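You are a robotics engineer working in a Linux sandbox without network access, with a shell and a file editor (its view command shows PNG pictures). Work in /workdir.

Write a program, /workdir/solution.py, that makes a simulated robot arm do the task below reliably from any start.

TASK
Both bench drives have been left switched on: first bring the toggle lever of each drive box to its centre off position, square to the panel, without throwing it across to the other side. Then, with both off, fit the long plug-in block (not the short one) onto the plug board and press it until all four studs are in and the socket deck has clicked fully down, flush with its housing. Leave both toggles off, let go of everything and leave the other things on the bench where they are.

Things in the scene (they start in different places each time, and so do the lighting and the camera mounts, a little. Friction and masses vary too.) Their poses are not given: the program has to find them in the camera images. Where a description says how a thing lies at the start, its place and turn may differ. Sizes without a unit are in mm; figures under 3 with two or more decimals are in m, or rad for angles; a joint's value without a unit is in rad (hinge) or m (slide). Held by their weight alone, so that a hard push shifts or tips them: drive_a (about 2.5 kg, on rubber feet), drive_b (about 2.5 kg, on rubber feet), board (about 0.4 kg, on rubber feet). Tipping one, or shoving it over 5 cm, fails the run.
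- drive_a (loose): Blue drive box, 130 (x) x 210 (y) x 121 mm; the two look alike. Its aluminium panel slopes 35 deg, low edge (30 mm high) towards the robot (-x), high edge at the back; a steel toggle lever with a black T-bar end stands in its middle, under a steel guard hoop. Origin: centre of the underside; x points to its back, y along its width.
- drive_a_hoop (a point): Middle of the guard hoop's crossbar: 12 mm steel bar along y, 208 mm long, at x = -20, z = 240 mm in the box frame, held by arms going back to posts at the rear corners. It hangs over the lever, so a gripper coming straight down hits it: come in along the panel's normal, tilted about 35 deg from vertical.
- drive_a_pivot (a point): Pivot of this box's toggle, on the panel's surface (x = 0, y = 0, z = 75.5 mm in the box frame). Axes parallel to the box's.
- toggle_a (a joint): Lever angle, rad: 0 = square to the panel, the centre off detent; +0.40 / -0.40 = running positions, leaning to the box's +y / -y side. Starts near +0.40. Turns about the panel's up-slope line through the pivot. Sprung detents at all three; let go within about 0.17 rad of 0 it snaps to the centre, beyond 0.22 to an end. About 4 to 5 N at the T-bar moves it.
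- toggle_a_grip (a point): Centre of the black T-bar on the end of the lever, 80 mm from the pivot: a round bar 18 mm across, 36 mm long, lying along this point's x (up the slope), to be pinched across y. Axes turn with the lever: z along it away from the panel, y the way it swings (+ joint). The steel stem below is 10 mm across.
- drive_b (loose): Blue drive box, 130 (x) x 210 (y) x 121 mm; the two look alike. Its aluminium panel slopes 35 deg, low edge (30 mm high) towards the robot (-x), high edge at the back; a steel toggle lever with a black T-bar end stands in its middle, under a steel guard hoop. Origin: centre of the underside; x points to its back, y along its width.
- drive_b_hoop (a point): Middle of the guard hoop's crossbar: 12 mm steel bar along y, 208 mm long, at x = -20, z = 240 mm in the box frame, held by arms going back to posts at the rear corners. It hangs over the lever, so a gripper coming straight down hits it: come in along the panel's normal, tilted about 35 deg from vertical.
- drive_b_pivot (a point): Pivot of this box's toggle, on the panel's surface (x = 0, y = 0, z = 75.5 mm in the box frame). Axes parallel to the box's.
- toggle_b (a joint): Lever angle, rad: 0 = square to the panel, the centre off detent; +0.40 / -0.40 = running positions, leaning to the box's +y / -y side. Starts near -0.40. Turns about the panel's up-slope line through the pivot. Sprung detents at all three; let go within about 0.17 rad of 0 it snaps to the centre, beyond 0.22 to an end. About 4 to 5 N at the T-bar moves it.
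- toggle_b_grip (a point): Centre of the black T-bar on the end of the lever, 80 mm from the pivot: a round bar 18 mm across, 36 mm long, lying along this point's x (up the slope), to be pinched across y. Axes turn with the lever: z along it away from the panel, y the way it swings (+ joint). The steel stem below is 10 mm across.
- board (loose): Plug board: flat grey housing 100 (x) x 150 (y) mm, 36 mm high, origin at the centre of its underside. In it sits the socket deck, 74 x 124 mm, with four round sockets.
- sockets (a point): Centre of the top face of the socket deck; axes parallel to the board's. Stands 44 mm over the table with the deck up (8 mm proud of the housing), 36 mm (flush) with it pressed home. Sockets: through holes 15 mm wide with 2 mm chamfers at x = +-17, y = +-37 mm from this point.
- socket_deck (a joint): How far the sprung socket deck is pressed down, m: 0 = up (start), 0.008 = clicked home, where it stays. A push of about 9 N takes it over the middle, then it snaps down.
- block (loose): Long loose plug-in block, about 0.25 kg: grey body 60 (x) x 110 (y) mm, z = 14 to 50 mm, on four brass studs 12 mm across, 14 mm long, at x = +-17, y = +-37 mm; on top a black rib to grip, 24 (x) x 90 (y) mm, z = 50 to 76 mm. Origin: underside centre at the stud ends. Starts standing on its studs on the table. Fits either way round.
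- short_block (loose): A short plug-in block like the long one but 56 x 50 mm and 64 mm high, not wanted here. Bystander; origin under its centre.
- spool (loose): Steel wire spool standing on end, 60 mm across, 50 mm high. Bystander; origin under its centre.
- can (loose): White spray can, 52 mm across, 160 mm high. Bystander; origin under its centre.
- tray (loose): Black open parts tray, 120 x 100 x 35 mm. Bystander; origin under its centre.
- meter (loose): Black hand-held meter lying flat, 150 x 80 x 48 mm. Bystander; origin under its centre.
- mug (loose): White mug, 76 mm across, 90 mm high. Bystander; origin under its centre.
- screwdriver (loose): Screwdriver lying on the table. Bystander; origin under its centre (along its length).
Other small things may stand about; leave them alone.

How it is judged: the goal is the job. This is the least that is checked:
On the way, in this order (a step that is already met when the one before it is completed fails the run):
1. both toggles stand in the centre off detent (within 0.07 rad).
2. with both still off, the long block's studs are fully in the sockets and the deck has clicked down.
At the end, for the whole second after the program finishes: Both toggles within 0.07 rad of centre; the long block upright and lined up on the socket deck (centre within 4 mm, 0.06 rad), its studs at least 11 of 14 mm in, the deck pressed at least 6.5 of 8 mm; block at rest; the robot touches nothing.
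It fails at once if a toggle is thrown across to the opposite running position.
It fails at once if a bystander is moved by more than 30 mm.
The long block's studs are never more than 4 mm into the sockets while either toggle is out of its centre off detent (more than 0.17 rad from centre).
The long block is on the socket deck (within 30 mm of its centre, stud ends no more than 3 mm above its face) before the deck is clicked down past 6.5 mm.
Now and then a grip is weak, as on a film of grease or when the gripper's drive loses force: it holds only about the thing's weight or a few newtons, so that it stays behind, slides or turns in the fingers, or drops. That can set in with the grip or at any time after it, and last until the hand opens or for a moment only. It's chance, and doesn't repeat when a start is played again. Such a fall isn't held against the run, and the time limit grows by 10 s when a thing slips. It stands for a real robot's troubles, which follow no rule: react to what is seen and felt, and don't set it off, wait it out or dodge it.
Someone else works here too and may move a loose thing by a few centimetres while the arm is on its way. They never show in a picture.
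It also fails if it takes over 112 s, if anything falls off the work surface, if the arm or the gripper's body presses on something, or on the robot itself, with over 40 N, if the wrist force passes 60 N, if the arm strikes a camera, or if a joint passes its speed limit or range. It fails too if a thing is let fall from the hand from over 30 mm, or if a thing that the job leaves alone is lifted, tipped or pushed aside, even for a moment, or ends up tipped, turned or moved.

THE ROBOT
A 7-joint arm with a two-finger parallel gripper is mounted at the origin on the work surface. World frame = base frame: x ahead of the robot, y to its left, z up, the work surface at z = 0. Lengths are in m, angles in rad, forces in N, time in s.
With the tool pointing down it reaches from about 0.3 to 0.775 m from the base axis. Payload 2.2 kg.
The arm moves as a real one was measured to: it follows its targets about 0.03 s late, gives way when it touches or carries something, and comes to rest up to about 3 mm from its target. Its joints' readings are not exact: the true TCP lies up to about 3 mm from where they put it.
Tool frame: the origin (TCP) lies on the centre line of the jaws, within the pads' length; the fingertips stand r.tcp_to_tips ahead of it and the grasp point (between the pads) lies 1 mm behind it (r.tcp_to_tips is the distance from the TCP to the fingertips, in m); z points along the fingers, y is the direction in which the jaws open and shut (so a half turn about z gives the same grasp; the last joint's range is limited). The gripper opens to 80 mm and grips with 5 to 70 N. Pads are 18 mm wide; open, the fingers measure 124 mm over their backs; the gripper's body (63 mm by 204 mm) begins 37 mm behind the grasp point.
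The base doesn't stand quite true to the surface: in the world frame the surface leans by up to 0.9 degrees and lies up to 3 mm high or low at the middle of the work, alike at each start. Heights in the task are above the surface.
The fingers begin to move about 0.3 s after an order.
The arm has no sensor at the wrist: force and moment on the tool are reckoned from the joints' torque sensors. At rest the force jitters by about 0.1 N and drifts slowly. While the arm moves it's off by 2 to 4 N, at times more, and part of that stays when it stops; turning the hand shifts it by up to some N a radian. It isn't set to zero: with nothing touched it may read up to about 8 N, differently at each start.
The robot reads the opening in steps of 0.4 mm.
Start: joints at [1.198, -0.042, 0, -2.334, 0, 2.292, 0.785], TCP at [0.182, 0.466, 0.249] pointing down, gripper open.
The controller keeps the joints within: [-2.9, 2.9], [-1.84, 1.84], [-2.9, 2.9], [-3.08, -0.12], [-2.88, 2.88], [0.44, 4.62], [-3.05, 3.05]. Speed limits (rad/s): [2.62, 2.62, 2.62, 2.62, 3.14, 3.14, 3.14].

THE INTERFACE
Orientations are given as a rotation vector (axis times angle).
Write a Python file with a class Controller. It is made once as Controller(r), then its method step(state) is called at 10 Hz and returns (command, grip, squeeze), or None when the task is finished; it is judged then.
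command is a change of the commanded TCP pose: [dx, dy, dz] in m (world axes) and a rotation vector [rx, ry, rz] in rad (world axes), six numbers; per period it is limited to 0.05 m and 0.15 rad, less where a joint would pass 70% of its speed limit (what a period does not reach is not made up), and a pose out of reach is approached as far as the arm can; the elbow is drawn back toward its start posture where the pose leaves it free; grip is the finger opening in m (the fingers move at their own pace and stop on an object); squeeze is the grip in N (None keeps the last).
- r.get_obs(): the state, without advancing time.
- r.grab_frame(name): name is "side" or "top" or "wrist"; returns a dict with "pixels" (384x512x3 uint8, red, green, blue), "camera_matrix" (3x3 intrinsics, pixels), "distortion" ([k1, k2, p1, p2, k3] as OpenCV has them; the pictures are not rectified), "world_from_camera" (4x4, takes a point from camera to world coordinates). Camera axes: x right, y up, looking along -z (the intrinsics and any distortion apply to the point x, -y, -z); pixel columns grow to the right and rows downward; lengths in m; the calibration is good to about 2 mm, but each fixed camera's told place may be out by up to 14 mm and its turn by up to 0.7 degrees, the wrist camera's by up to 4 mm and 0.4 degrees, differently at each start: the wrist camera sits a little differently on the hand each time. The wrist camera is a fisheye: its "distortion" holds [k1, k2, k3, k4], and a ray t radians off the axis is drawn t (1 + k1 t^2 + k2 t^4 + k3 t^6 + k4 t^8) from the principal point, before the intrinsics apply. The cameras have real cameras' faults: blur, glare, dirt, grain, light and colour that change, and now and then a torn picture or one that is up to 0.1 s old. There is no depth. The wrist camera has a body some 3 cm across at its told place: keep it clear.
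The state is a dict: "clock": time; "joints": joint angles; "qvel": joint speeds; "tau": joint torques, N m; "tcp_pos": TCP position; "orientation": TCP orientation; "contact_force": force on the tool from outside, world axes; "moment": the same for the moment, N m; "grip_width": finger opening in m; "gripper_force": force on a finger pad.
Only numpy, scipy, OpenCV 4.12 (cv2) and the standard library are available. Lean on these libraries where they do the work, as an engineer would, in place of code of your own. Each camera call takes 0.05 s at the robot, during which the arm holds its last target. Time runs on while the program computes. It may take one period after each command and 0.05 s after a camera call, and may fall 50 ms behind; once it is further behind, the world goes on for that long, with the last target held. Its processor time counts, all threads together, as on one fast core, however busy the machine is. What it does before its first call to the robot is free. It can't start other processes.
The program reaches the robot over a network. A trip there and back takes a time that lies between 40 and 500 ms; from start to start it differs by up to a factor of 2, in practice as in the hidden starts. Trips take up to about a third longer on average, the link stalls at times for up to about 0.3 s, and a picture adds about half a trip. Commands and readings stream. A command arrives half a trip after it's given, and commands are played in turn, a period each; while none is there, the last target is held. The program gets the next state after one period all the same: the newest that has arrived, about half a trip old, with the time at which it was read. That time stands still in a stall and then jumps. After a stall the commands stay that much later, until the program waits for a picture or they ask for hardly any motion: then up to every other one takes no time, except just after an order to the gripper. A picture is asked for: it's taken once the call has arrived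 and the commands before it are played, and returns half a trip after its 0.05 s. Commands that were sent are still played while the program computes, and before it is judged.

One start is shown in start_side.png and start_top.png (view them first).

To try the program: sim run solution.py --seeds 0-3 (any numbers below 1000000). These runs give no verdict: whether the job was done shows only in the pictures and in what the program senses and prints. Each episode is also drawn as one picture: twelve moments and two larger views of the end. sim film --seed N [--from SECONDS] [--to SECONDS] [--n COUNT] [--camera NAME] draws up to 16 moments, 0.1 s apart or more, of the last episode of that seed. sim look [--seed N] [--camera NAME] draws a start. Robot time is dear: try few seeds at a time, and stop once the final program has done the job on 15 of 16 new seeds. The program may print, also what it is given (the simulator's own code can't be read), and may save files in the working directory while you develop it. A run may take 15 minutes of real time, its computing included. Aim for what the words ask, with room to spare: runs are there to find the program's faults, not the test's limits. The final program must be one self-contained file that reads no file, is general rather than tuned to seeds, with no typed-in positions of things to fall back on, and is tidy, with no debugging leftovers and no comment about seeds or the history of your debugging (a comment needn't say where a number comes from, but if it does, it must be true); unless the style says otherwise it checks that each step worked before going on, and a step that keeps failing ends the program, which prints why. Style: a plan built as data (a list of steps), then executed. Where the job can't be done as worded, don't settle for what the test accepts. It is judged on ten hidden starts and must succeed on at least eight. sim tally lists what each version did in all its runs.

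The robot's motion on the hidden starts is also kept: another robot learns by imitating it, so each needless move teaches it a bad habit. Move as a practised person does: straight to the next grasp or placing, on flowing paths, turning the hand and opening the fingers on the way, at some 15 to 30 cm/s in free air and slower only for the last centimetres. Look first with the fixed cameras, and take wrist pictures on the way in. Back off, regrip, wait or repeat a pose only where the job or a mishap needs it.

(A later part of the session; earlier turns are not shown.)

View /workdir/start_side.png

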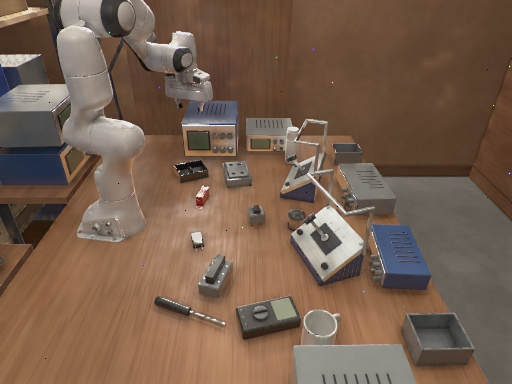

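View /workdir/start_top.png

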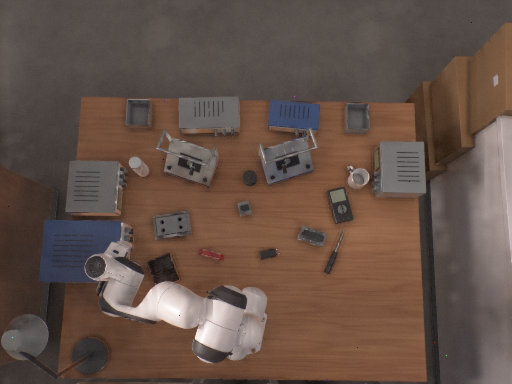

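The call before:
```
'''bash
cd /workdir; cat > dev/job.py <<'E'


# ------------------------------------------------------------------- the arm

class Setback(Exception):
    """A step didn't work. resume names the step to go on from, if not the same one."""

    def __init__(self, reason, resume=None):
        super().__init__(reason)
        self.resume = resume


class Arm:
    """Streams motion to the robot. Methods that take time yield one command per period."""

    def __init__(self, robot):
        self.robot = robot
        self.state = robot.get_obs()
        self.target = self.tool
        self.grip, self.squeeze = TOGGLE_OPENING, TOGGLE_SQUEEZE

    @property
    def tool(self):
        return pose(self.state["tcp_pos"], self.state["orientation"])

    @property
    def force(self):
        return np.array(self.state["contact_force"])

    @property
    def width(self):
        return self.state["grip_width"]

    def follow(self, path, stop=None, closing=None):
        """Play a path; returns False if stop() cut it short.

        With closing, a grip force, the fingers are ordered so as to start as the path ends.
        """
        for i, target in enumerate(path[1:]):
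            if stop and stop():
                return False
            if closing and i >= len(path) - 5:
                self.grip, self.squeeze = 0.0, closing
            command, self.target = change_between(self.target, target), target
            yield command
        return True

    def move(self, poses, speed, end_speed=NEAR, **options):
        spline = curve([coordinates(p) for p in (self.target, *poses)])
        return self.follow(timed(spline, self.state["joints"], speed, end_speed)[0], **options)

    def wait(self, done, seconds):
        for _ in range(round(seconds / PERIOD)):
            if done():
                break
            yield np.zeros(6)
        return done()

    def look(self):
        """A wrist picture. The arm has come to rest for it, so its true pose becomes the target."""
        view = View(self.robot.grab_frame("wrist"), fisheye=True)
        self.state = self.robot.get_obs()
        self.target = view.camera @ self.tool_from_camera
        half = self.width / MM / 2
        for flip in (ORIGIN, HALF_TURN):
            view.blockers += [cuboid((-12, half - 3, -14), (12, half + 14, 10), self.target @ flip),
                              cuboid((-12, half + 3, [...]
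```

View /workdir/pics/w.png

```text
seed 2: ran (34.85 s, 2.08 s of it while the program computed)
  peaks (forces smoothed over 0.04 s; joint_speed as a share of its limit): {'wrist_N': 39.74, 'joint_speed': 0.61}; upsets: ['block was moved 19 mm at 18.8 s']
  printed:
    rec 1799218963657
    5.3 #3 drive 0.75 [660.2 265.3  -7.5] [-7.9  0.7 -0. ]
         lever 0.74 0.432
    9.0 #4 drive 0.70 [659.1 266.5  -7.6] [-8.   1.2 -0.1]
         lever 0.50 0.024
    12.4 #5 drive 0.72 [ 641.1 -266.5   -0.4] [ 0.6  0.7 -0.4]
         lever 0.77 -0.420
    15.9 #6 drive 0.71 [ 640.7 -267.3    1.2] [ 0.4  0.5 -0.3]
         lever 0.46 0.228
    Could not switch off the farther drive: the lever stands at 0.23 rad. Trying again.
    17.3 #7 drive 0.76 [ 641.6 -267.     0.5] [ 0.7  0.8 -0.4]
         lever 0.68 0.000
    20.6 #8 block 0.83 [ 461.9 -172.5    2.2] [-59.7  -0.    0.1]
    25.1 #9 block 0.70 [496.8 165.6  76.1] [ 3.7  0.2 -4.9]
    25.1 #9 board 0.83 [473.9 230.8  -1.2] [ 3.3  0.1 -0.4]
    31.4 #10 block 0.65 [469.8 238.1  18.2] [ 2.9  0.2 -0.8]
    32.9 #11 block 0.71 [473.2 229.3  20.9] [ 3.3 -0.4 -0.2]
    Done: both drives are off and the block is pressed home.
seed 2 drawn, picture: /workdir/pics/film_4_2.png
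1 run
0 0.32 [181.9 464.8 248.6] [181.9 464.8 248.6] [-0.  -0.1 -2. ] w80.6 f0 0.058
1 2.63 [183.9 464.8 248.2] [181.9 464.8 248.6] [-0.  -0.1 -1.8] w80.6 f0 0.058
2 2.71 [192.2 464.7 246.9] [181.9 464.8 248.6] [-0.1  0.1 -2. ] w80.6 f0 0.058
3 2.83 [209.1 464.1 244.2] [181.9 464.8 248.6] [-0.1 -0.  -1.8] w80.6 f0 0.058
4 2.90 [232.7 462.2 240.5] [181.9 464.8 248.6] [-0.2 -0.2 -1.9] w80.6 f0 0.058
5 3.01 [258.9 458.8 236.5] [183.  465.4 248.9] [-0.6 -0.5 -2.1] w80.6 f0 0.058
6 3.12 [285.3 454.  232.4] [190.  466.9 248.8] [-1.5 -0.2 -1.3] w80.2 f0 0.058
7 3.23 [310.  448.1 228.6] [209.5 467.1 246.1] [-2.  -0.5 -1.3] w71.9 f0 0.058
8 3.32 [330.9 442.1 225.4] [230.  465.  243.2] [ 0.8 -0.6 -0.5] w64.0 f0 0.058
9 3.42 [347.  436.8 222.9] [253.7 459.7 239.5] [-1.1 -1.8 -2.4] w58.5 f0 0.058
10 3.53 [359.9 432.2 220.9] [281.4 455.6 236.9] [-1.3 -1.  -1.1] w58.1 f0 0.058
11 3.63 [371.3 427.8 219.2] [308.  448.2 230.9] [-0.6 -0.9 -2.3] w58.1 f0 0.058
12 3.73 [382.1 423.3 217.5] [328.2 442.4 226.6] [-1.3 -1.5 -2.6] w58.1 f0 0.058
13 3.83 [393.8 418.2 215.7] [345.8 437.1 223.7] [-1.8 -0.6 -2. ] w58.1 f0 0.058
14 3.91 [407.3 411.9 213.6] [355.6 433.8 222.4] [-1.3 -0.9 -1.8] w58.1 f0 0.058
15 3.98 [424.6 403.1 210.9] [363.3 431.  221.4] [-1.1 -1.  -2.3] w58.1 f0 0.058
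16 4.12 [445.7 391.3 207.5] [379.8 423.7 218.7] [-1.7 -1.4 -1.3] w58.1 f0 0.058
17 4.22 [468.3 377.4 203.9] [390.9 418.  217.1] [-1.7 -0.8 -1.9] w58.1 f0 0.058
18 4.33 [490.3 362.4 200.3] [405.4 411.3 214.9] [-0.3 -0.9 -2.2] w58.1 f0 0.058
19 4.43 [511.1 346.8 196.8] [421.7 402.7 212.3] [-2.1  0.  -1.6] w58.1 f0 0.058
20 4.53 [530.6 330.8 193.5] [440.5 391.7 209.2] [-2.3 -1.2 -1.6] w58.1 f0 0.058
21 4.62 [547.4 315.9 190.6] [460.9 379.1 205.2] [-1.1 -1.1 -2.6] w58.1 f0 0.058
22 4.70 [557.9 305.9 188.7] [479.3 366.9 201.5] [-1.2 -2.  -2.5] w58.1 f0 0.058
23 4.73 [564.5 299.5 187.5] [486.5 361.9 200.2] [-1.1 -0.3 -2.3] w58.1 f0 0.058
24 4.93 [569.5 294.4 186.6] [526.8 329.2 192.5] [-1.6 -3.1 -3. ] w58.1 f0 0.058
25 5.03 [573.4 290.4 185.9] [533.9 331.1 190.5] [-1.4  1.3 -4.3] w58.1 f0 0.058
26 5.12 [575.6 288.1 185.5] [538.2 321.3 190.6] [-5.3  1.2 -2.5] w58.1 f0 0.058
27 5.22 [576.1 287.5 185.4] [554.7 298.2 187.6] [-2.5 -5.7 -2.5] w58.1 f0 0.058
28 5.33 [577.8 288.7 184.2] [565.8 300.  185.3] [-1.5 -0.7 -2.3] w58.1 f0 0.058
29 6.15 [578.1 291.1 180.4] [577.  288.2 184.8] [-2.6 -1.1 -1.3] w58.1 f0 0.058
30 6.25 [580.3 295.  172.6] [577.  288.2 184.8] [-2.4 -1.4 -1.5] w58.1 f0 0.058
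31 6.36 [585.8 298.4 162.1] [577.  288.3 184.8] [-2.6 -1.8 -1.5] w58.1 f0 0.058
32 6.47 [592.7 299.9 152.7] [576.8 289.7 184. ] [-3.1 -1.5 -1.2] w58.1 f0 0.058
33 6.56 [599.2 300.3 145.6] [576.2 291.4 181.8] [-3.2 -2.5 -0.8] w58.1 f0 0.058
34 6.62 [604.7 300.1 140. ] [576.2 293.1 178.7] [-3.5 -1.7 -0.9] w58.1 f0 0.058
35 6.75 [609.4 299.7 135.6] [580.  297.9 165.1] [-2.1 -1.  -1.6] w58.1 f0 0.058
36 6.84 [613.7 299.2 131.8] [586.9 299.7 154.3] [-2.4 -1.  -2.1] w58.1 f0 0.0
37 6.96 [616.9 298.8 129. ] [596.9 299.  145.5] [-2.7 -0.6 -2.1] w58.1 f0 0.0
38 7.07 [618.4 298.5 127.7] [603.4 298.7 140.8] [-3.  -2.  -1.8] w58.1 f0 0.0
39 7.16 [618.8 298.4 127.4] [607.1 299.  137. ] [-3.3 -1.1 -1.3] w58.1 f0 0.0
40 7.27 [618.8 298.4 127.4] [611.1 298.7 132.4] [-4.2 -0.7 -1.5] w58.1 f0 0.0
41 7.37 [618.8 298.4 127.4] [614.8 297.9 129.4] [-3.4 -0.1 -2.1] w58.1 f0 0.0
42 7.47 [618.8 298.4 127.4] [617.1 297.5 128.3] [-3.1 -0.4 -2.1] w56.9 f0 0.0
43 7.57 [618.8 298.4 127.4] [617.6 298.5 127.7] [-3.8 -0.7 -1.9] w48.6 f0 0.0
44 7.67 [618.8 298.4 127.4] [617.5 299.4 127.1] [-3.3 -0.8 -2.2] w39.1 f0 0.0
45 7.73 [618.7 298.  127.5] [617.6 299.4 127.1] [-3.8 -0.1 -1.6] w32.4 f1 0.0
46 7.86 [618.2 296.3 127.8] [617.4 302.6 128.1] [-4.6  3.7 -0.2] w19.8 f2 0.0
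47 7.94 [617.3 292.8 128.5] [617.4 303.2 128.2] [-5.   3.5 -0.3] w17.8 f12 0.0
48 8.07 [616.1 288.  129.4] [617.4 303.3 128.2] [-4.2  3.6 -0.7] w17.8 f12 0.0
49 8.17 [614.8 282.7 130.2] [617.3 303.2 128.3] [-3.6  3.6 -1. ] w17.8 f12 0.0
50 8.26 [613.7 277.8 130.8] [617.1 302.6 128.4] [-2.2  4.9 -2.1] w17.8 f12 0.0
51 8.32 [612.9 274.2 131.1] [616.8 301.7 128.8] [-2.5  6.2 -2. ] w17.8 f12 0.0
52 8.47 [612.6 272.4 131.2] [614.9 296.9 130.5] [-3.4  7.2 -0.6] w17.8 f12 0.0
53 8.55 [612.5 272.  131.3] [613.3 292.1 131.9] [-5.3  4.5 -0.2] w17.8 f12 0.0
54 8.64 [612.5 272.  131.3] [611.9 283.1 132.3] [-8.9 -1.   2. ] w17.8 f12 0.058
55 8.72 [612.5 272.  131.3] [611.1 277.2 132.1] [-5.6  0.7 -1.6] w17.8 f12 0.058
56 8.87 [612.5 272.  131.3] [610.9 276.3 132. ] [-3.   2.8 -1.3] w17.8 f12 0.058
57 8.97 [609.1 275.8 133.5] [610.8 275.9 132. ] [-2.6  2.8 -1.9] w17.8 f12 0.058
58 9.62 [602.2 275.8 139.5] [611.2 271.5 131.3] [-2.6 -1.2 -2.1] w47.4 f0 0.058
59 9.78 [588.4 276.1 151.4] [611.2 271.5 131.3] [-2.5 -1.3 -2. ] w57.3 f0 0.058
60 9.88 [570.2 275.  167.5] [611.2 271.5 131.3] [-2.7 -1.5 -2.2] w58.1 f0 0.058
61 9.96 [569.  248.9 174.1] [611.1 271.9 131.5] [-2.5 -1.6 -2.6] w58.1 f0 0.058
62 10.08 [571.9 221.7 176.3] [606.8 272.1 136.8] [-0.4 -1.4 -4.7] w58.1 f0 0.058
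63 10.18 [574.9 194.5 177.4] [594.9 272.9 148.7] [-1.  -2.2 -4. ] w58.1 f0 0.058
64 10.27 [577.4 167.2 177.9] [579.1 273.9 162.4] [-1.2 -0.1 -3.5] w58.1 f0 0.058
65 10.38 [579.3 139.9 178.3] [561.9 256.9 173.3] [-5.8  3.9 -1.1] w58.1 f0 0.058
66 10.45 [580.8 112.5 178.8] [564.5 231.7 175.3] [-4.2  0.4 -2.8] w58.1 f0 0.058
67 10.53 [581.7  85.1 179.3] [573.9 202.  177.6] [-1.8 -2.5 -1.9] w58.1 f0 0.058
68 10.68 [582.2  57.7 179.7] [580.5 159.9 178.6] [-1.1  0.5 -2.3] w58.1 f0 0.058
69 10.74 [582.1  30.3 180.2] [579.4 147.  178.1] [-2.1 -0.  -3. ] w58.1 f0 0.058
70 10.85 [581.6   2.9 180.7] [580.  117.8 177.8] [-3.1 -0.9 -2.8] w58.1 f0 0.058
71 10.98 [581.  -24.4 181.2] [582.9  78.3 179.1] [-1.7 -1.7 -2.1] w58.1 f0 0.058
72 11.06 [580.2 -51.8 181.7] [583.2  57.9 179.7] [-1.7 -0.5 -2.9] w58.1 f0 0.058
73 11.15 [578.9 -79.2 182.1] [582.7  33.8 179.8] [-2.   0.6 -2.9] w58.1 f0 0.058
74 11.28 [ 576.9 -106.5  182.6] [581.8  -2.4 180. ] [-2.2 -0.3 -0.7] w58.1 f0 0.058
75 11.38 [ 574.2 -133.8  183.1] [580.4 -27.9 180.4] [-2.8 -1.  -2.4] w58.1 f0 0.058
76 11.48 [ 570.5 -160.9  183.5] [579.5 -54.2 180.9] [-1.6 -1.2 -2.6] w58.1 f0 0.058
77 11.57 [ 566. -188.  184.] [578.4 -80.2 181.8] [-2.   0.1 -3.4] w58.1 f0 0.058
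78 11.68 [ 560.5 -214.7  184.5] [ 575.9 -107.8  183.3] [-2.6 -2.6 -2.2] w58.1 f0 0.058
79 11.78 [ 555.6 -235.1  184.8] [ 573.  -134.5  183.7] [-0.8 -0.8 -1.4] w58.1 f0 0.058
80 11.88 [ 552.2 -247.7  185. ] [ 570.4 -157.7  183.5] [-1.5 -0.2 -1.7] w58.1 f0 0.058
81 11.98 [ 549.8 -256.3  185.2] [ 565.6 -188.5  184.1] [-1.9 -0.4 -1.6] w58.1 f0 0.058
82 12.08 [ 547.9 -262.6  185.3] [ 559.6 -215.7  184.6] [-1.4 -1.6 -3.4] w58.1 f0 0.058
83 12.18 [ 547.  -265.7  185.3] [ 554.3 -237.1  184.8] [-1.8 -1.2 -2.8] w58.1 f0 0.058
84 12.27 [ 546.7 -266.5  185.4] [ 550.8 -250.5  184.7] [-2.1 -2.4 -2.7] w58.1 f0 0.058
85 12.37 [ 545.9 -272.   184.7] [ 549.5 -257.4  184.9] [-1.2 -0.6 -2.1] w58.1 f0 0.058
86 13.10 [ 547.5 -275.3  182. ] [ 546.4 -270.   184.9] [-2.6 -1.9 -2. ] w58.1 f0 0.058
87 13.19 [ 551.8 -280.7  176.1] [ 546.4 -270.   184.9] [-2.7 -2.  -2.4] w58.1 f0 0.058
88 13.28 [ 559.3 -286.1  167.7] [ 546.4 -270.   184.9] [-2.6 -1.9 -2. ] w58.1 f0 0.058
89 13.38 [ 567.6 -289.5  159.4] [ 546.7 -269.9  184.7] [-3.  -2.3 -2. ] w58.1 f0 0.058
90 13.49 [ 574.8 -291.2  152.7] [ 547.6 -271.8  183.5] [-3.  -0.9 -1.4] w58.1 f0 0.058
91 13.57 [ 580.7 -292.   147.4] [ 549.  -276.   180.2] [-3.2 -0.7 -1.4] w58.1 f0 0.058
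92 13.66 [ 585.8 -292.4  143.1] [ 552.9 -281.6  173.9] [-1.7 -0.4 -1.7] w58.1 f0 0.058
93 13.74 [ 590.2 -292.6  139.3] [ 559.6 -286.2  165.7] [-2.3 -1.8 -2.9] w58.1 f0 0.0
94 13.85 [ 593.5 -292.6  136.6] [ 569.9 -288.9  155.9] [-1.4 -2.7 -2.5] w58.1 f0 0.0
95 14.00 [ 595.1 -292.5  135.2] [ 580.3 -289.8  147.9] [-2.6 -1.3 -3. ] w58.1 f0 0.0
96 14.11 [ 595.5 -292.5  134.9] [ 585.2 -290.8  143.7] [-2.2 -1.2 -2.2] w58.1 f0 0.0
97 14.16 [ 595.5 -292.5  134.9] [ 587.4 -291.   141.7] [-1.3 -1.5 -1.8] w58.1 f0 0.0
98 14.30 [ 595.5 -292.5  134.9] [ 593.3 -290.7  136.5] [-2.  -0.6 -2.1] w58.1 f0 0.0
99 14.39 [ 595.5 -292.5  134.9] [ 595.6 -290.7  135. ] [-2.  -1.  -1.8] w58.1 f0 0.0
100 14.45 [ 595.5 -292.5  134.9] [ 596.2 -290.9  134.8] [-2.1 -0.8 -2.2] w55.3 f0 0.0
101 14.60 [ 595.5 -292.5  134.9] [ 596.8 -291.9  135.2] [-1.9 -0.6 -2. ] w41.5 f0 0.0
102 14.67 [ 595.5 -292.1  134.9] [ 596.6 -291.8  135.2] [-1.7 -0.4 -1.9] w34.8 f0 0.0
103 14.78 [ 595.2 -290.3  135.3] [ 596.5 -292.2  135.3] [-3.6 -2.7 -0.8] w24.1 f1 0.0
104 14.90 [ 594.8 -286.9  135.9] [ 596.2 -294.1  135.8] [-3.5 -3.4 -1.7] w17.8 f12 0.0
105 14.97 [ 594.2 -282.   136.7] [ 596.2 -294.1  135.8] [-2.7 -3.7 -1.4] w17.8 f12 0.0
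106 15.10 [ 593.6 -276.8  137.4] [ 596.2 -294.   135.9] [-2.9 -3.7 -1.4] w17.8 f12 0.0
107 15.20 [ 593.2 -271.9  137.9] [ 596.1 -293.6  136. ] [-3.4 -5.2 -1.1] w17.8 f12 0.0
108 15.28 [ 592.9 -268.4  138.2] [ 596.1 -293.1  136.1] [-3.2 -7.  -0.9] w17.8 f12 0.0
109 15.40 [ 592.8 -266.6  138.4] [ 595.5 -290.5  137. ] [-3.1 -9.7  0.7] w17.8 f12 0.0
110 15.50 [ 592.7 -266.1  138.4] [ 594.3 -285.9  138.5] [-5.2 -9.1  2.4] w17.8 f12 0.0
111 15.57 [ 592.7 -266.1  138.4] [ 593.4 -281.5  139.6] [-7.6 -7.6  2.9] w17.8 f12 0.058
112 15.69 [ 592.7 -266.1  138.4] [ 593.2 -270.2  139.7] [-7.5 -1.6  3.1] w17.8 f12 0.058
113 15.80 [ 592.7 -266.1  138.4] [ 593.2 -266.5  139.4] [-6.6 -2.5  1.2] w17.8 f12 0.058
114 15.88 [ 591.5 -266.5  140.8] [ 593.2 -266.5  139.5] [-4.5 -2.4 -0.4] w17.8 f12 0.058
115 16.60 [ 584.9 -266.5  145.9] [ 593.6 -264.9  138.2] [-2.3 -1.3 -2.3] w52.5 f0 0.058
116 16.68 [ 571.8 -266.5  156.1] [ 593.6 -264.9  138.2] [-2.3 -1.4 -2.2] w56.9 f0 0.058
117 16.79 [ 557.6 -266.5  167.5] [ 593.6 -265.   138.2] [-2.1 -1.3 -2.7] w58.1 f0 0.058
118 16.79 [ 547.7 -266.5  175.7] [ 593.6 -265.   138.2] [-2.1 -1.3 -2.7] w58.1 f0 0.058
119 16.98 [ 541.3 -266.5  181.1] [ 590.2 -265.2  141.6] [-0.6 -1.1 -3.9] w58.1 f0 0.058
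120 17.09 [ 536.8 -266.7  185. ] [ 583.8 -267.2  145.3] [-1.9 -2.  -3.6] w58.1 f0 0.058
121 17.18 [ 534.6 -266.9  186.9] [ 580.1 -265.6  149.7] [-0.3 -1.2 -5.1] w58.1 f0 0.058
122 17.28 [ 534.  -267.   187.4] [ 566.3 -265.6  162.3] [-0.6 -0.9 -3. ] w58.1 f0 0.058
123 17.34 [ 534.3 -265.9  185.8] [ 555.6 -267.6  170.1] [-3.  -0.9 -1.1] w58.1 f0 0.048
124 18.18 [ 532.5 -262.5  184.7] [ 534.6 -265.9  186.2] [-1.7 -1.7 -2.7] w58.1 f0 0.048
125 18.28 [ 529.1 -256.4  182.6] [ 534.6 -265.9  186.2] [-1.8 -1.4 -2.6] w58.1 f0 0.048
126 18.38 [ 524.5 -248.4  179.8] [ 534.6 -265.9  186.2] [-1.4 -1.5 -2.5] w58.1 f0 0.048
127 18.45 [ 519.2 -239.6  176.7] [ 534.5 -266.1  185.9] [-1.8 -1.7 -2.3] w58.1 f0 0.048
128 18.53 [ 513.4 -230.2  173.3] [ 533.3 -266.4  184.1] [-1.5 -2.5 -2.8] w58.1 f0 0.048
129 18.68 [ 507.4 -220.8  169.9] [ 530.  -258.2  181.3] [-0.8 -3.5 -2. ] w57.3 f0 0.048
130 18.76 [ 502.  -212.9  167. ] [ 527.9 -250.7  179.9] [-2.1 -1.5 -3.1] w51.7 f0 0.048
131 18.89 [ 498.1 -207.2  164.8] [ 521.8 -236.4  176.5] [-1.2 -0.7 -1.8] w48.2 f0 0.048
132 18.97 [ 494.7 -202.4  163. ] [ 516.9 -229.6  173.6] [-1.8 -0.3 -1.9] w48.2 f0 0.048
133 18.97 [ 491.9 -198.5  161.6] [ 516.9 -229.6  173.6] [-1.8 -0.3 -1.9] w48.2 f0 0.048
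134 19.18 [ 489.6 -195.3  160.3] [ 504.2 -210.   165.1] [-2.4  0.5 -3.4] w48.2 f0 0.048
135 19.26 [ 487.5 -192.5  159.3] [ 503.7 -206.5  168.1] [-1.   0.4 -0.8] w48.2 f0 0.048
136 19.38 [ 485.6 -190.   158.3] [ 498.9 -208.3  163.3] [-1.6 -2.  -3. ] w48.2 f0 0.048
137 19.49 [ 483.7 -187.5  157.3] [ 495.7 -201.2  160.2] [-1.  -1.6 -2.9] w48.2 f0 0.048
138 19.56 [ 481.8 -185.1  156.3] [ 495.3 -196.4  162.2] [-1.6 -0.3 -1.5] w48.2 f0 0.048
139 19.69 [ 479.8 -182.4  155.3] [ 489.7 -194.2  160.1] [-1.7 -2.2 -1.9] w48.2 f0 0.048
140 19.77 [ 477.5 -179.5  154.1] [ 486.9 -193.3  158.6] [-0.4 -2.1 -1.6] w48.2 f0 0.048
141 19.89 [ 474.8 -176.1  152.8] [ 484.5 -189.1  157.7] [-0.9 -1.6 -2.3] w48.2 f0 0.048
142 19.98 [ 471.7 -172.3  151.2] [ 482.7 -186.7  157. ] [-0.5 -1.  -2.4] w48.2 f0 0.048
143 20.08 [ 468.7 -168.7  149.8] [ 480.6 -184.3  155.7] [-1.4 -2.3 -2.6] w48.2 f0 0.048
144 20.18 [ 465.6 -165.   148.2] [ 478.7 -181.6  154.4] [-2.1 -1.8 -2.3] w48.2 f0 0.048
145 20.28 [ 462.5 -161.3  146.7] [ 476.8 -178.5  153.3] [-1.4 -2.2 -2.3] w48.2 f0 0.048
146 20.36 [ 460.5 -159.1  145.8] [ 475.  -176.   152.3] [-1.5 -2.3 -2.7] w48.2 f0 0.048
147 20.49 [ 460.  -158.5  145.5] [ 471.3 -171.2  150.2] [-0.1 -1.5 -2. ] w48.2 f0 0.048
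148 20.57 [ 459.1 -159.8  143.5] [ 468.8 -168.7  149. ] [-0.8 -2.4 -2.6] w48.2 f0 0.048
149 21.32 [ 459.6 -162.2  139.5] [ 459.7 -157.4  145.5] [-1.  -1.1 -2.4] w48.2 f0 0.048
150 21.40 [ 460.4 -165.7  131. ] [ 459.7 -157.4  145.5] [-1.  -0.8 -2.6] w48.2 f0 0.048
151 21.52 [ 461.1 -168.8  118.6] [ 459.7 -157.4  145.5] [-1.2 -1.  -2.6] w48.2 f0 0.048
152 21.61 [ 461.5 -170.6  106. ] [ 459.7 -157.5  145.4] [-1.  -0.7 -2.5] w48.2 f0 0.048
153 21.69 [ 461.6 -171.6   95.8] [ 459.3 -158.4  144.4] [-0.8 -0.2 -1.2] w48.2 f0 0.048
154 21.80 [ 461.7 -172.1   87.5] [ 458.7 -162.3  139. ] [-0.9 -0.8 -1.1] w48.2 f0 0.048
155 21.89 [ 461.8 -172.3   80.7] [ 459.5 -165.6  130.8] [-0.2 -2.3 -0.7] w48.2 f0 0.048
156 22.02 [ 461.8 -172.4   74.7] [ 460.4 -168.1  114.1] [-0.2 -2.9 -1.7] w48.2 f0 0.0
157 22.11 [ 461.8 -172.5   70.4] [ 460.8 -169.3  102.6] [-0.7 -1.2 -1.9] w48.2 f0 0.0
158 22.20 [ 461.8 -172.5   68.2] [ 461.2 -169.8   94. ] [-1.4  0.1 -1.3] w48.2 f0 0.0
159 22.27 [ 461.8 -172.5   67.7] [ 461.4 -170.1   88.5] [-0.7 -0.8 -0.4] w48.2 f0 0.0
160 22.41 [ 461.8 -172.5   67.7] [ 461.6 -170.5   80. ] [-0.7 -2.5 -1.5] w48.2 f0 0.0
161 22.51 [ 461.8 -172.5   67.7] [ 461.6 -170.6   74.4] [-1.7 -2.5 -2. ] w48.2 f0 0.0
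162 22.62 [ 461.8 -172.5   67.7] [ 461.8 -170.6   70.6] [-1.5 -2.8 -2.6] w48.2 f0 0.0
163 22.72 [ 461.8 -172.5   67.7] [ 462.1 -170.7   69.4] [-1.2 -2.4 -2.2] w43.5 f0 0.0
164 22.80 [ 461.8 -172.5   67.7] [ 462.2 -170.8   69.3] [-1.5 -2.7 -1.7] w35.5 f0 0.0
165 22.89 [ 461.8 -172.5   70. ] [ 462.1 -171.1   69. ] [-1.4 -2.7 -1.7] w26.5 f0 0.0
166 23.00 [ 461.8 -172.5   79.1] [ 462.3 -171.3   68.9] [-2.4 -2.   0.5] w23.7 f60 0.0
167 23.10 [ 461.8 -172.5   97. ] [ 462.5 -171.3   68.9] [-2.2 -2.   0.6] w23.7 f60 0.0
168 23.21 [ 461.8 -172.5  120.5] [ 462.6 -171.4   68.9] [-2.4 -1.9  0.8] w23.7 f60 0.0
169 23.29 [ 461.9 -172.3  145.6] [ 462.8 -171.4   69. ] [-1.9 -2.3 -2.4] w23.7 f60 0.0
170 23.39 [ 464.8 -155.3  162.5] [ 463.5 -171.    70.9] [-2.3 -2.3 -5.7] w23.7 f60 0.0
171 23.50 [ 468.1 -129.3  166.9] [ 465.3 -170.4   82.9] [-2.  -2.1 -5.6] w23.7 f60 0.0
172 23.61 [ 470.2 -102.   167. ] [ 465.9 -171.9  106.2] [-0.6 -1.  -6. ] w23.7 f60 0.0
173 23.71 [472.4 -74.3 166.7] [ 465.4 -172.7  131.7] [-1.7 -1.8 -4.4] w23.7 f60 0.0
174 23.82 [474.8 -46.6 166.5] [ 465.1 -166.5  155.9] [-1.7 -5.3 -1.9] w23.7 f60 0.0
175 23.92 [477.4 -18.9 166.2] [ 466.7 -142.5  167.2] [-1.4 -3.4 -2. ] w23.7 f60 0.0
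176 23.99 [480.2   8.8 165.9] [ 468.7 -119.   168.5] [-0.7 -1.6 -3.8] w23.7 f60 0.0
177 24.12 [483.3  36.4 165.7] [471.5 -82.  166.9] [-0.3 -1.9 -4.5] w23.7 f60 0.0
178 24.22 [486.6  64.  165.4] [472.7 -55.7 166.4] [ 0.1 -2.1 -3.2] w23.7 f60 0.0
179 24.30 [490.   91.6 165.2] [474.2 -33.2 166.5] [-1.5 -3.1 -3.9] w23.7 f60 0.0
180 24.42 [493.2 119.3 164.6] [477.5  -0.2 167.2] [-1.3 -2.3 -3.4] w23.7 f60 0.0
181 24.52 [495.  144.  161.3] [480.4  27.6 167.1] [-0.9 -1.8 -4. ] w23.7 f60 0.0
182 24.61 [495.4 158.7 155.8] [483.2  52.7 166.9] [ 0.5 -2.3 -3.7] w23.7 f60 0.0
183 24.68 [495.5 165.9 149.6] [485.3  70.8 166.7] [ 0.4 -2.4 -4.1] w23.7 f60 0.0
184 24.81 [495.5 168.6 143.6] [489.7 107.2 166.5] [-0.2 -2.5 -3.6] w23.7 f60 0.0
185 24.91 [495.5 169.1 140.3] [492.5 134.1 165.4] [ 1.1 -1.  -2.9] w23.7 f60 0.0
186 25.02 [495.5 169.1 139.5] [494.3 157.4 160.6] [ 0.3  0.9 -3.8] w23.7 f60 0.0
187 25.06 [495.  170.5 140.1] [494.6 162.9 157.9] [ 0.3  1.5 -4.4] w23.7 f60 0.0
188 25.80 [494.1 173.5 139.4] [496.1 169.9 140. ] [-0.2 -0.5 -3.7] w23.7 f60 0.0
189 25.90 [492.2 179.5 137.9] [496.1 169.9 140. ] [-0.2 -0.7 -3.7] w23.7 f60 0.0
190 25.98 [489.4 187.6 135.8] [496.1 169.9 140. ] [-0.3 -0.4 -3.8] w23.7 f60 0.0
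191 26.11 [486.3 196.5 133.4] [495.8 170.5 139.8] [ 0.1 -1.5 -4. ] w23.7 f60 0.0
192 26.20 [483.  205.3 130.9] [495.4 172.7 139.5] [ 0.3 -2.5 -3.5] w23.7 f60 0.0
193 26.30 [479.9 213.1 128.5] [493.5 179.1 138.5] [-0.4 -1.5 -4.9] w23.7 f60 0.0
194 26.37 [477.3 219.4 126.3] [491.7 184.1 137.4] [-0.5 -1.3 -4.3] w23.7 f60 0.0
195 26.37 [475.2 224.5 124.3] [491.7 184.1 137.4] [-0.5 -1.3 -4.3] w23.7 f60 0.0
196 26.61 [473.5 228.4 122.3] [483.8 204.5 131.9] [-0.6 -1.7 -4.3] w23.7 f60 0.0
197 26.70 [472.6 230.3 119.4] [482.4 208.8 130.5] [-0.8 -1.9 -3.9] w23.7 f60 0.0
198 26.81 [472.6 230.3 116.3] [481.2 211.9 129.3] [-0.2 -2.9 -2.4] w23.7 f60 0.0
199 26.87 [472.6 230.3 113.7] [479.2 216.2 127.8] [-0.2 -2.3 -2.8] w23.7 f60 0.0
200 26.99 [472.6 230.3 111.3] [475.4 225.3 124.4] [-0.5 -0.1 -4.2] w23.7 f60 0.0
201 27.10 [472.6 230.3 108.8] [474.  229.1 122.7] [-0.1 -0.7 -3.5] w23.7 f60 0.0
202 27.18 [472.6 230.3 106.4] [473.4 230.1 120.7] [-0.1 -0.6 -3.4] w23.7 f60 0.0
203 27.31 [472.6 230.2 104. ] [473.  229.9 116.1] [-0.4 -0.6 -3.1] w23.7 f60 0.0
204 27.38 [472.6 230.2 101.8] [472.8 229.6 113.8] [-0.6 -0.3 -3.9] w23.7 f60 0.0
205 27.49 [472.6 230.2 100.2] [472.7 229.7 111.5] [-0.1 -1.1 -3. ] w23.7 f60 0.0
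206 27.61 [472.6 230.2  99.4] [473.  230.1 109.6] [-1.4 -1.9  1.9] w23.7 f60 0.0
207 27.69 [472.6 230.2  99.2] [473.5 230.4 108.8] [-1.8 -1.8  5.1] w23.7 f60 0.0
208 27.80 [472.6 230.2  99.1] [473.5 230.3 106.9] [-0.9 -1.   3.3] w23.7 f60 0.0
209 27.91 [472.6 230.2  98.7] [472.8 229.4 102.1] [-0.7 -2.2 -1.4] w23.7 f60 0.0
210 27.98 [472.6 230.2  97.9] [472.6 228.6  99.9] [-1.2 -3.5 -2.3] w23.7 f60 0.0
211 28.09 [472.6 230.2  96.8] [472.5 228.1  98.8] [-0.7 -2.6 -3.1] w23.7 f60 0.0
212 28.21 [472.6 230.2  95.6] [472.5 228.1  98.1] [-1.  -3.4 -2.4] w23.7 f60 0.0
213 28.28 [472.6 230.2  94.4] [472.6 228.1  97.9] [-1.5 -3.6 -2.5] w23.7 f60 0.0
214 28.36 [472.6 230.2  93.2] [472.5 228.1  97.8] [-1.3 -3.5 -2.3] w23.7 f60 0.0
215 28.48 [472.6 230.2  92.1] [472.5 228.1  97.3] [-0.7 -3.7 -2.2] w23.7 f60 0.0
216 28.61 [472.6 230.1  90.9] [472.4 228.1  95.8] [-0.8 -3.6 -2.4] w23.7 f60 0.0
217 28.70 [472.6 230.1  89.7] [472.3 228.   94.7] [-0.6 -4.8 -1.8] w23.7 f60 0.0
218 28.78 [472.6 230.1  88.5] [472.3 228.   93.6] [-0.5 -4.5 -1.7] w23.7 f60 0.0
219 28.90 [472.6 230.1  87.3] [472.3 228.   92.3] [-0.7 -4.1 -1.5] w23.7 f60 0.0
220 29.01 [472.6 230.1  86.2] [472.3 228.   91. ] [-0.7 -4.1 -1.8] w23.7 f60 0.0
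221 29.11 [472.6 230.1  85. ] [472.3 228.2  90.2] [-1.5 -5.4  0.9] w23.7 f60 0.0
222 29.20 [472.6 230.1  83.8] [472.4 228.3  89.9] [-2.4 -5.5  3.9] w23.7 f60 0.0
223 29.30 [472.6 230.1  82.6] [472.4 228.5  89.7] [-3.3 -6.   6.2] w23.7 f60 0.0
224 29.41 [472.5 230.1  81.4] [472.5 228.8  89.3] [-3.7 -5.3  8.6] w23.7 f60 0.0
225 29.50 [472.5 230.1  80.2] [472.6 229.2  88.9] [-4.5 -5.1 10.3] w23.7 f60 0.0
226 29.61 [472.5 230.1  79.1] [472.7 229.9  88.2] [-4.9 -4.  10.9] w23.7 f60 0.0
227 29.71 [472.5 230.1  77.9] [472.7 230.6  87.5] [-4.9 -3.6 11.5] w23.7 f60 0.0
228 29.77 [472.5 230.   76.7] [472.7 231.1  87.1] [-5.3 -2.9 11.9] w23.7 f60 0.0
229 29.88 [472.5 230.   75.5] [472.7 231.6  86.5] [-7.6 -5.6 17.7] w23.7 f60 0.0
230 30.00 [472.5 230.   75.5] [472.7 231.6  86.5] [-9.2 -5.4 21.5] w23.7 f60 0.0
231 30.10 [472.5 230.   75.5] [472.7 231.6  86.4] [-10.3  -6.3  24.9] w23.7 f60 0.0
232 30.21 [472.5 230.   75.5] [472.8 231.7  86.3] [-11.8  -7.6  29.3] w23.7 f60 0.0
233 30.28 [472.5 230.   75.5] [472.8 231.7  86.3] [-12.8  -8.3  32.1] w23.7 f60 0.0
234 30.38 [472.5 230.   75.5] [472.8 231.7  86.2] [-13.9  -9.2  35.5] w23.7 f60 0.0
235 30.50 [472.5 230.   75.5] [472.8 231.7  86.2] [-13.9  -9.3  35.3] w23.7 f60 0.0
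236 30.58 [472.5 230.   75.5] [472.8 231.7  86.2] [-13.7  -9.1  35.5] w23.7 f60 0.048
237 30.63 [472.5 230.   75.5] [472.8 231.7  86.2] [-14.3  -9.2  35.2] w23.7 f60 0.048
238 30.63 [472.5 230.   75.5] [472.8 231.7  86.2] [-14.3  -9.2  35.2] w23.7 f60 0.048
239 30.90 [472.5 230.   75.5] [472.8 231.6  86.2] [-13.9  -9.4  35.4] w23.7 f60 0.048
240 31.00 [472.5 230.   75.5] [472.8 231.6  86.2] [-13.8  -9.2  35.2] w23.7 f60 0.048
241 31.11 [472.5 230.   75.5] [472.8 231.6  86.2] [-13.8  -9.2  35.3] w23.7 f60 0.048
242 31.21 [472.5 230.   75.5] [472.8 231.6  86.1] [-14.2  -9.3  35.3] w23.7 f60 0.048
243 31.29 [472.5 230.   75.5] [472.8 231.6  86.1] [-14.1  -9.3  35.2] w23.7 f60 0.048
244 31.41 [479.8 231.5  83.9] [473.8 231.2  82. ] [-7.8 -9.9 31.7] w29.2 f17 0.048
245 32.10 [479.8 231.5  89.2] [479.9 231.5  82.5] [ 4.3 -0.7 12.5] w47.8 f8 0.048
246 32.23 [479.8 231.5  99.9] [479.9 231.5  82.5] [ 4.6 -0.9 12.6] w47.8 f8 0.048
247 32.28 [479.8 231.5 114.5] [479.9 231.5  82.5] [ 4.5 -0.7 12.6] w47.8 f8 0.048
248 32.43 [479.8 231.5 130.5] [479.9 231.5  82.7] [ 3.7 -0.3  7.7] w47.8 f5 0.048
249 32.48 [479.8 231.5 145.2] [479.6 231.4  83. ] [3.7 0.8 4.5] w47.8 f4 0.048
250 32.62 [479.8 231.5 155.9] [476.  231.1  85.7] [-0.7 -0.8 -4. ] w47.8 f0 0.048
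251 32.70 [479.8 231.5 161.2] [474.8 231.6  92.1] [-1.   0.4 -5. ] w48.2 f0 0.048
252 32.82 [479.8 231.5 162.5] [476.7 231.2 112.6] [ 0.5 -0.6 -3.7] w48.2 f0 0.048
253 32.92 [474.6 230.7 156. ] [476.5 230.6 131.4] [ 0.3 -0.4 -2. ] w48.2 f0 None
```

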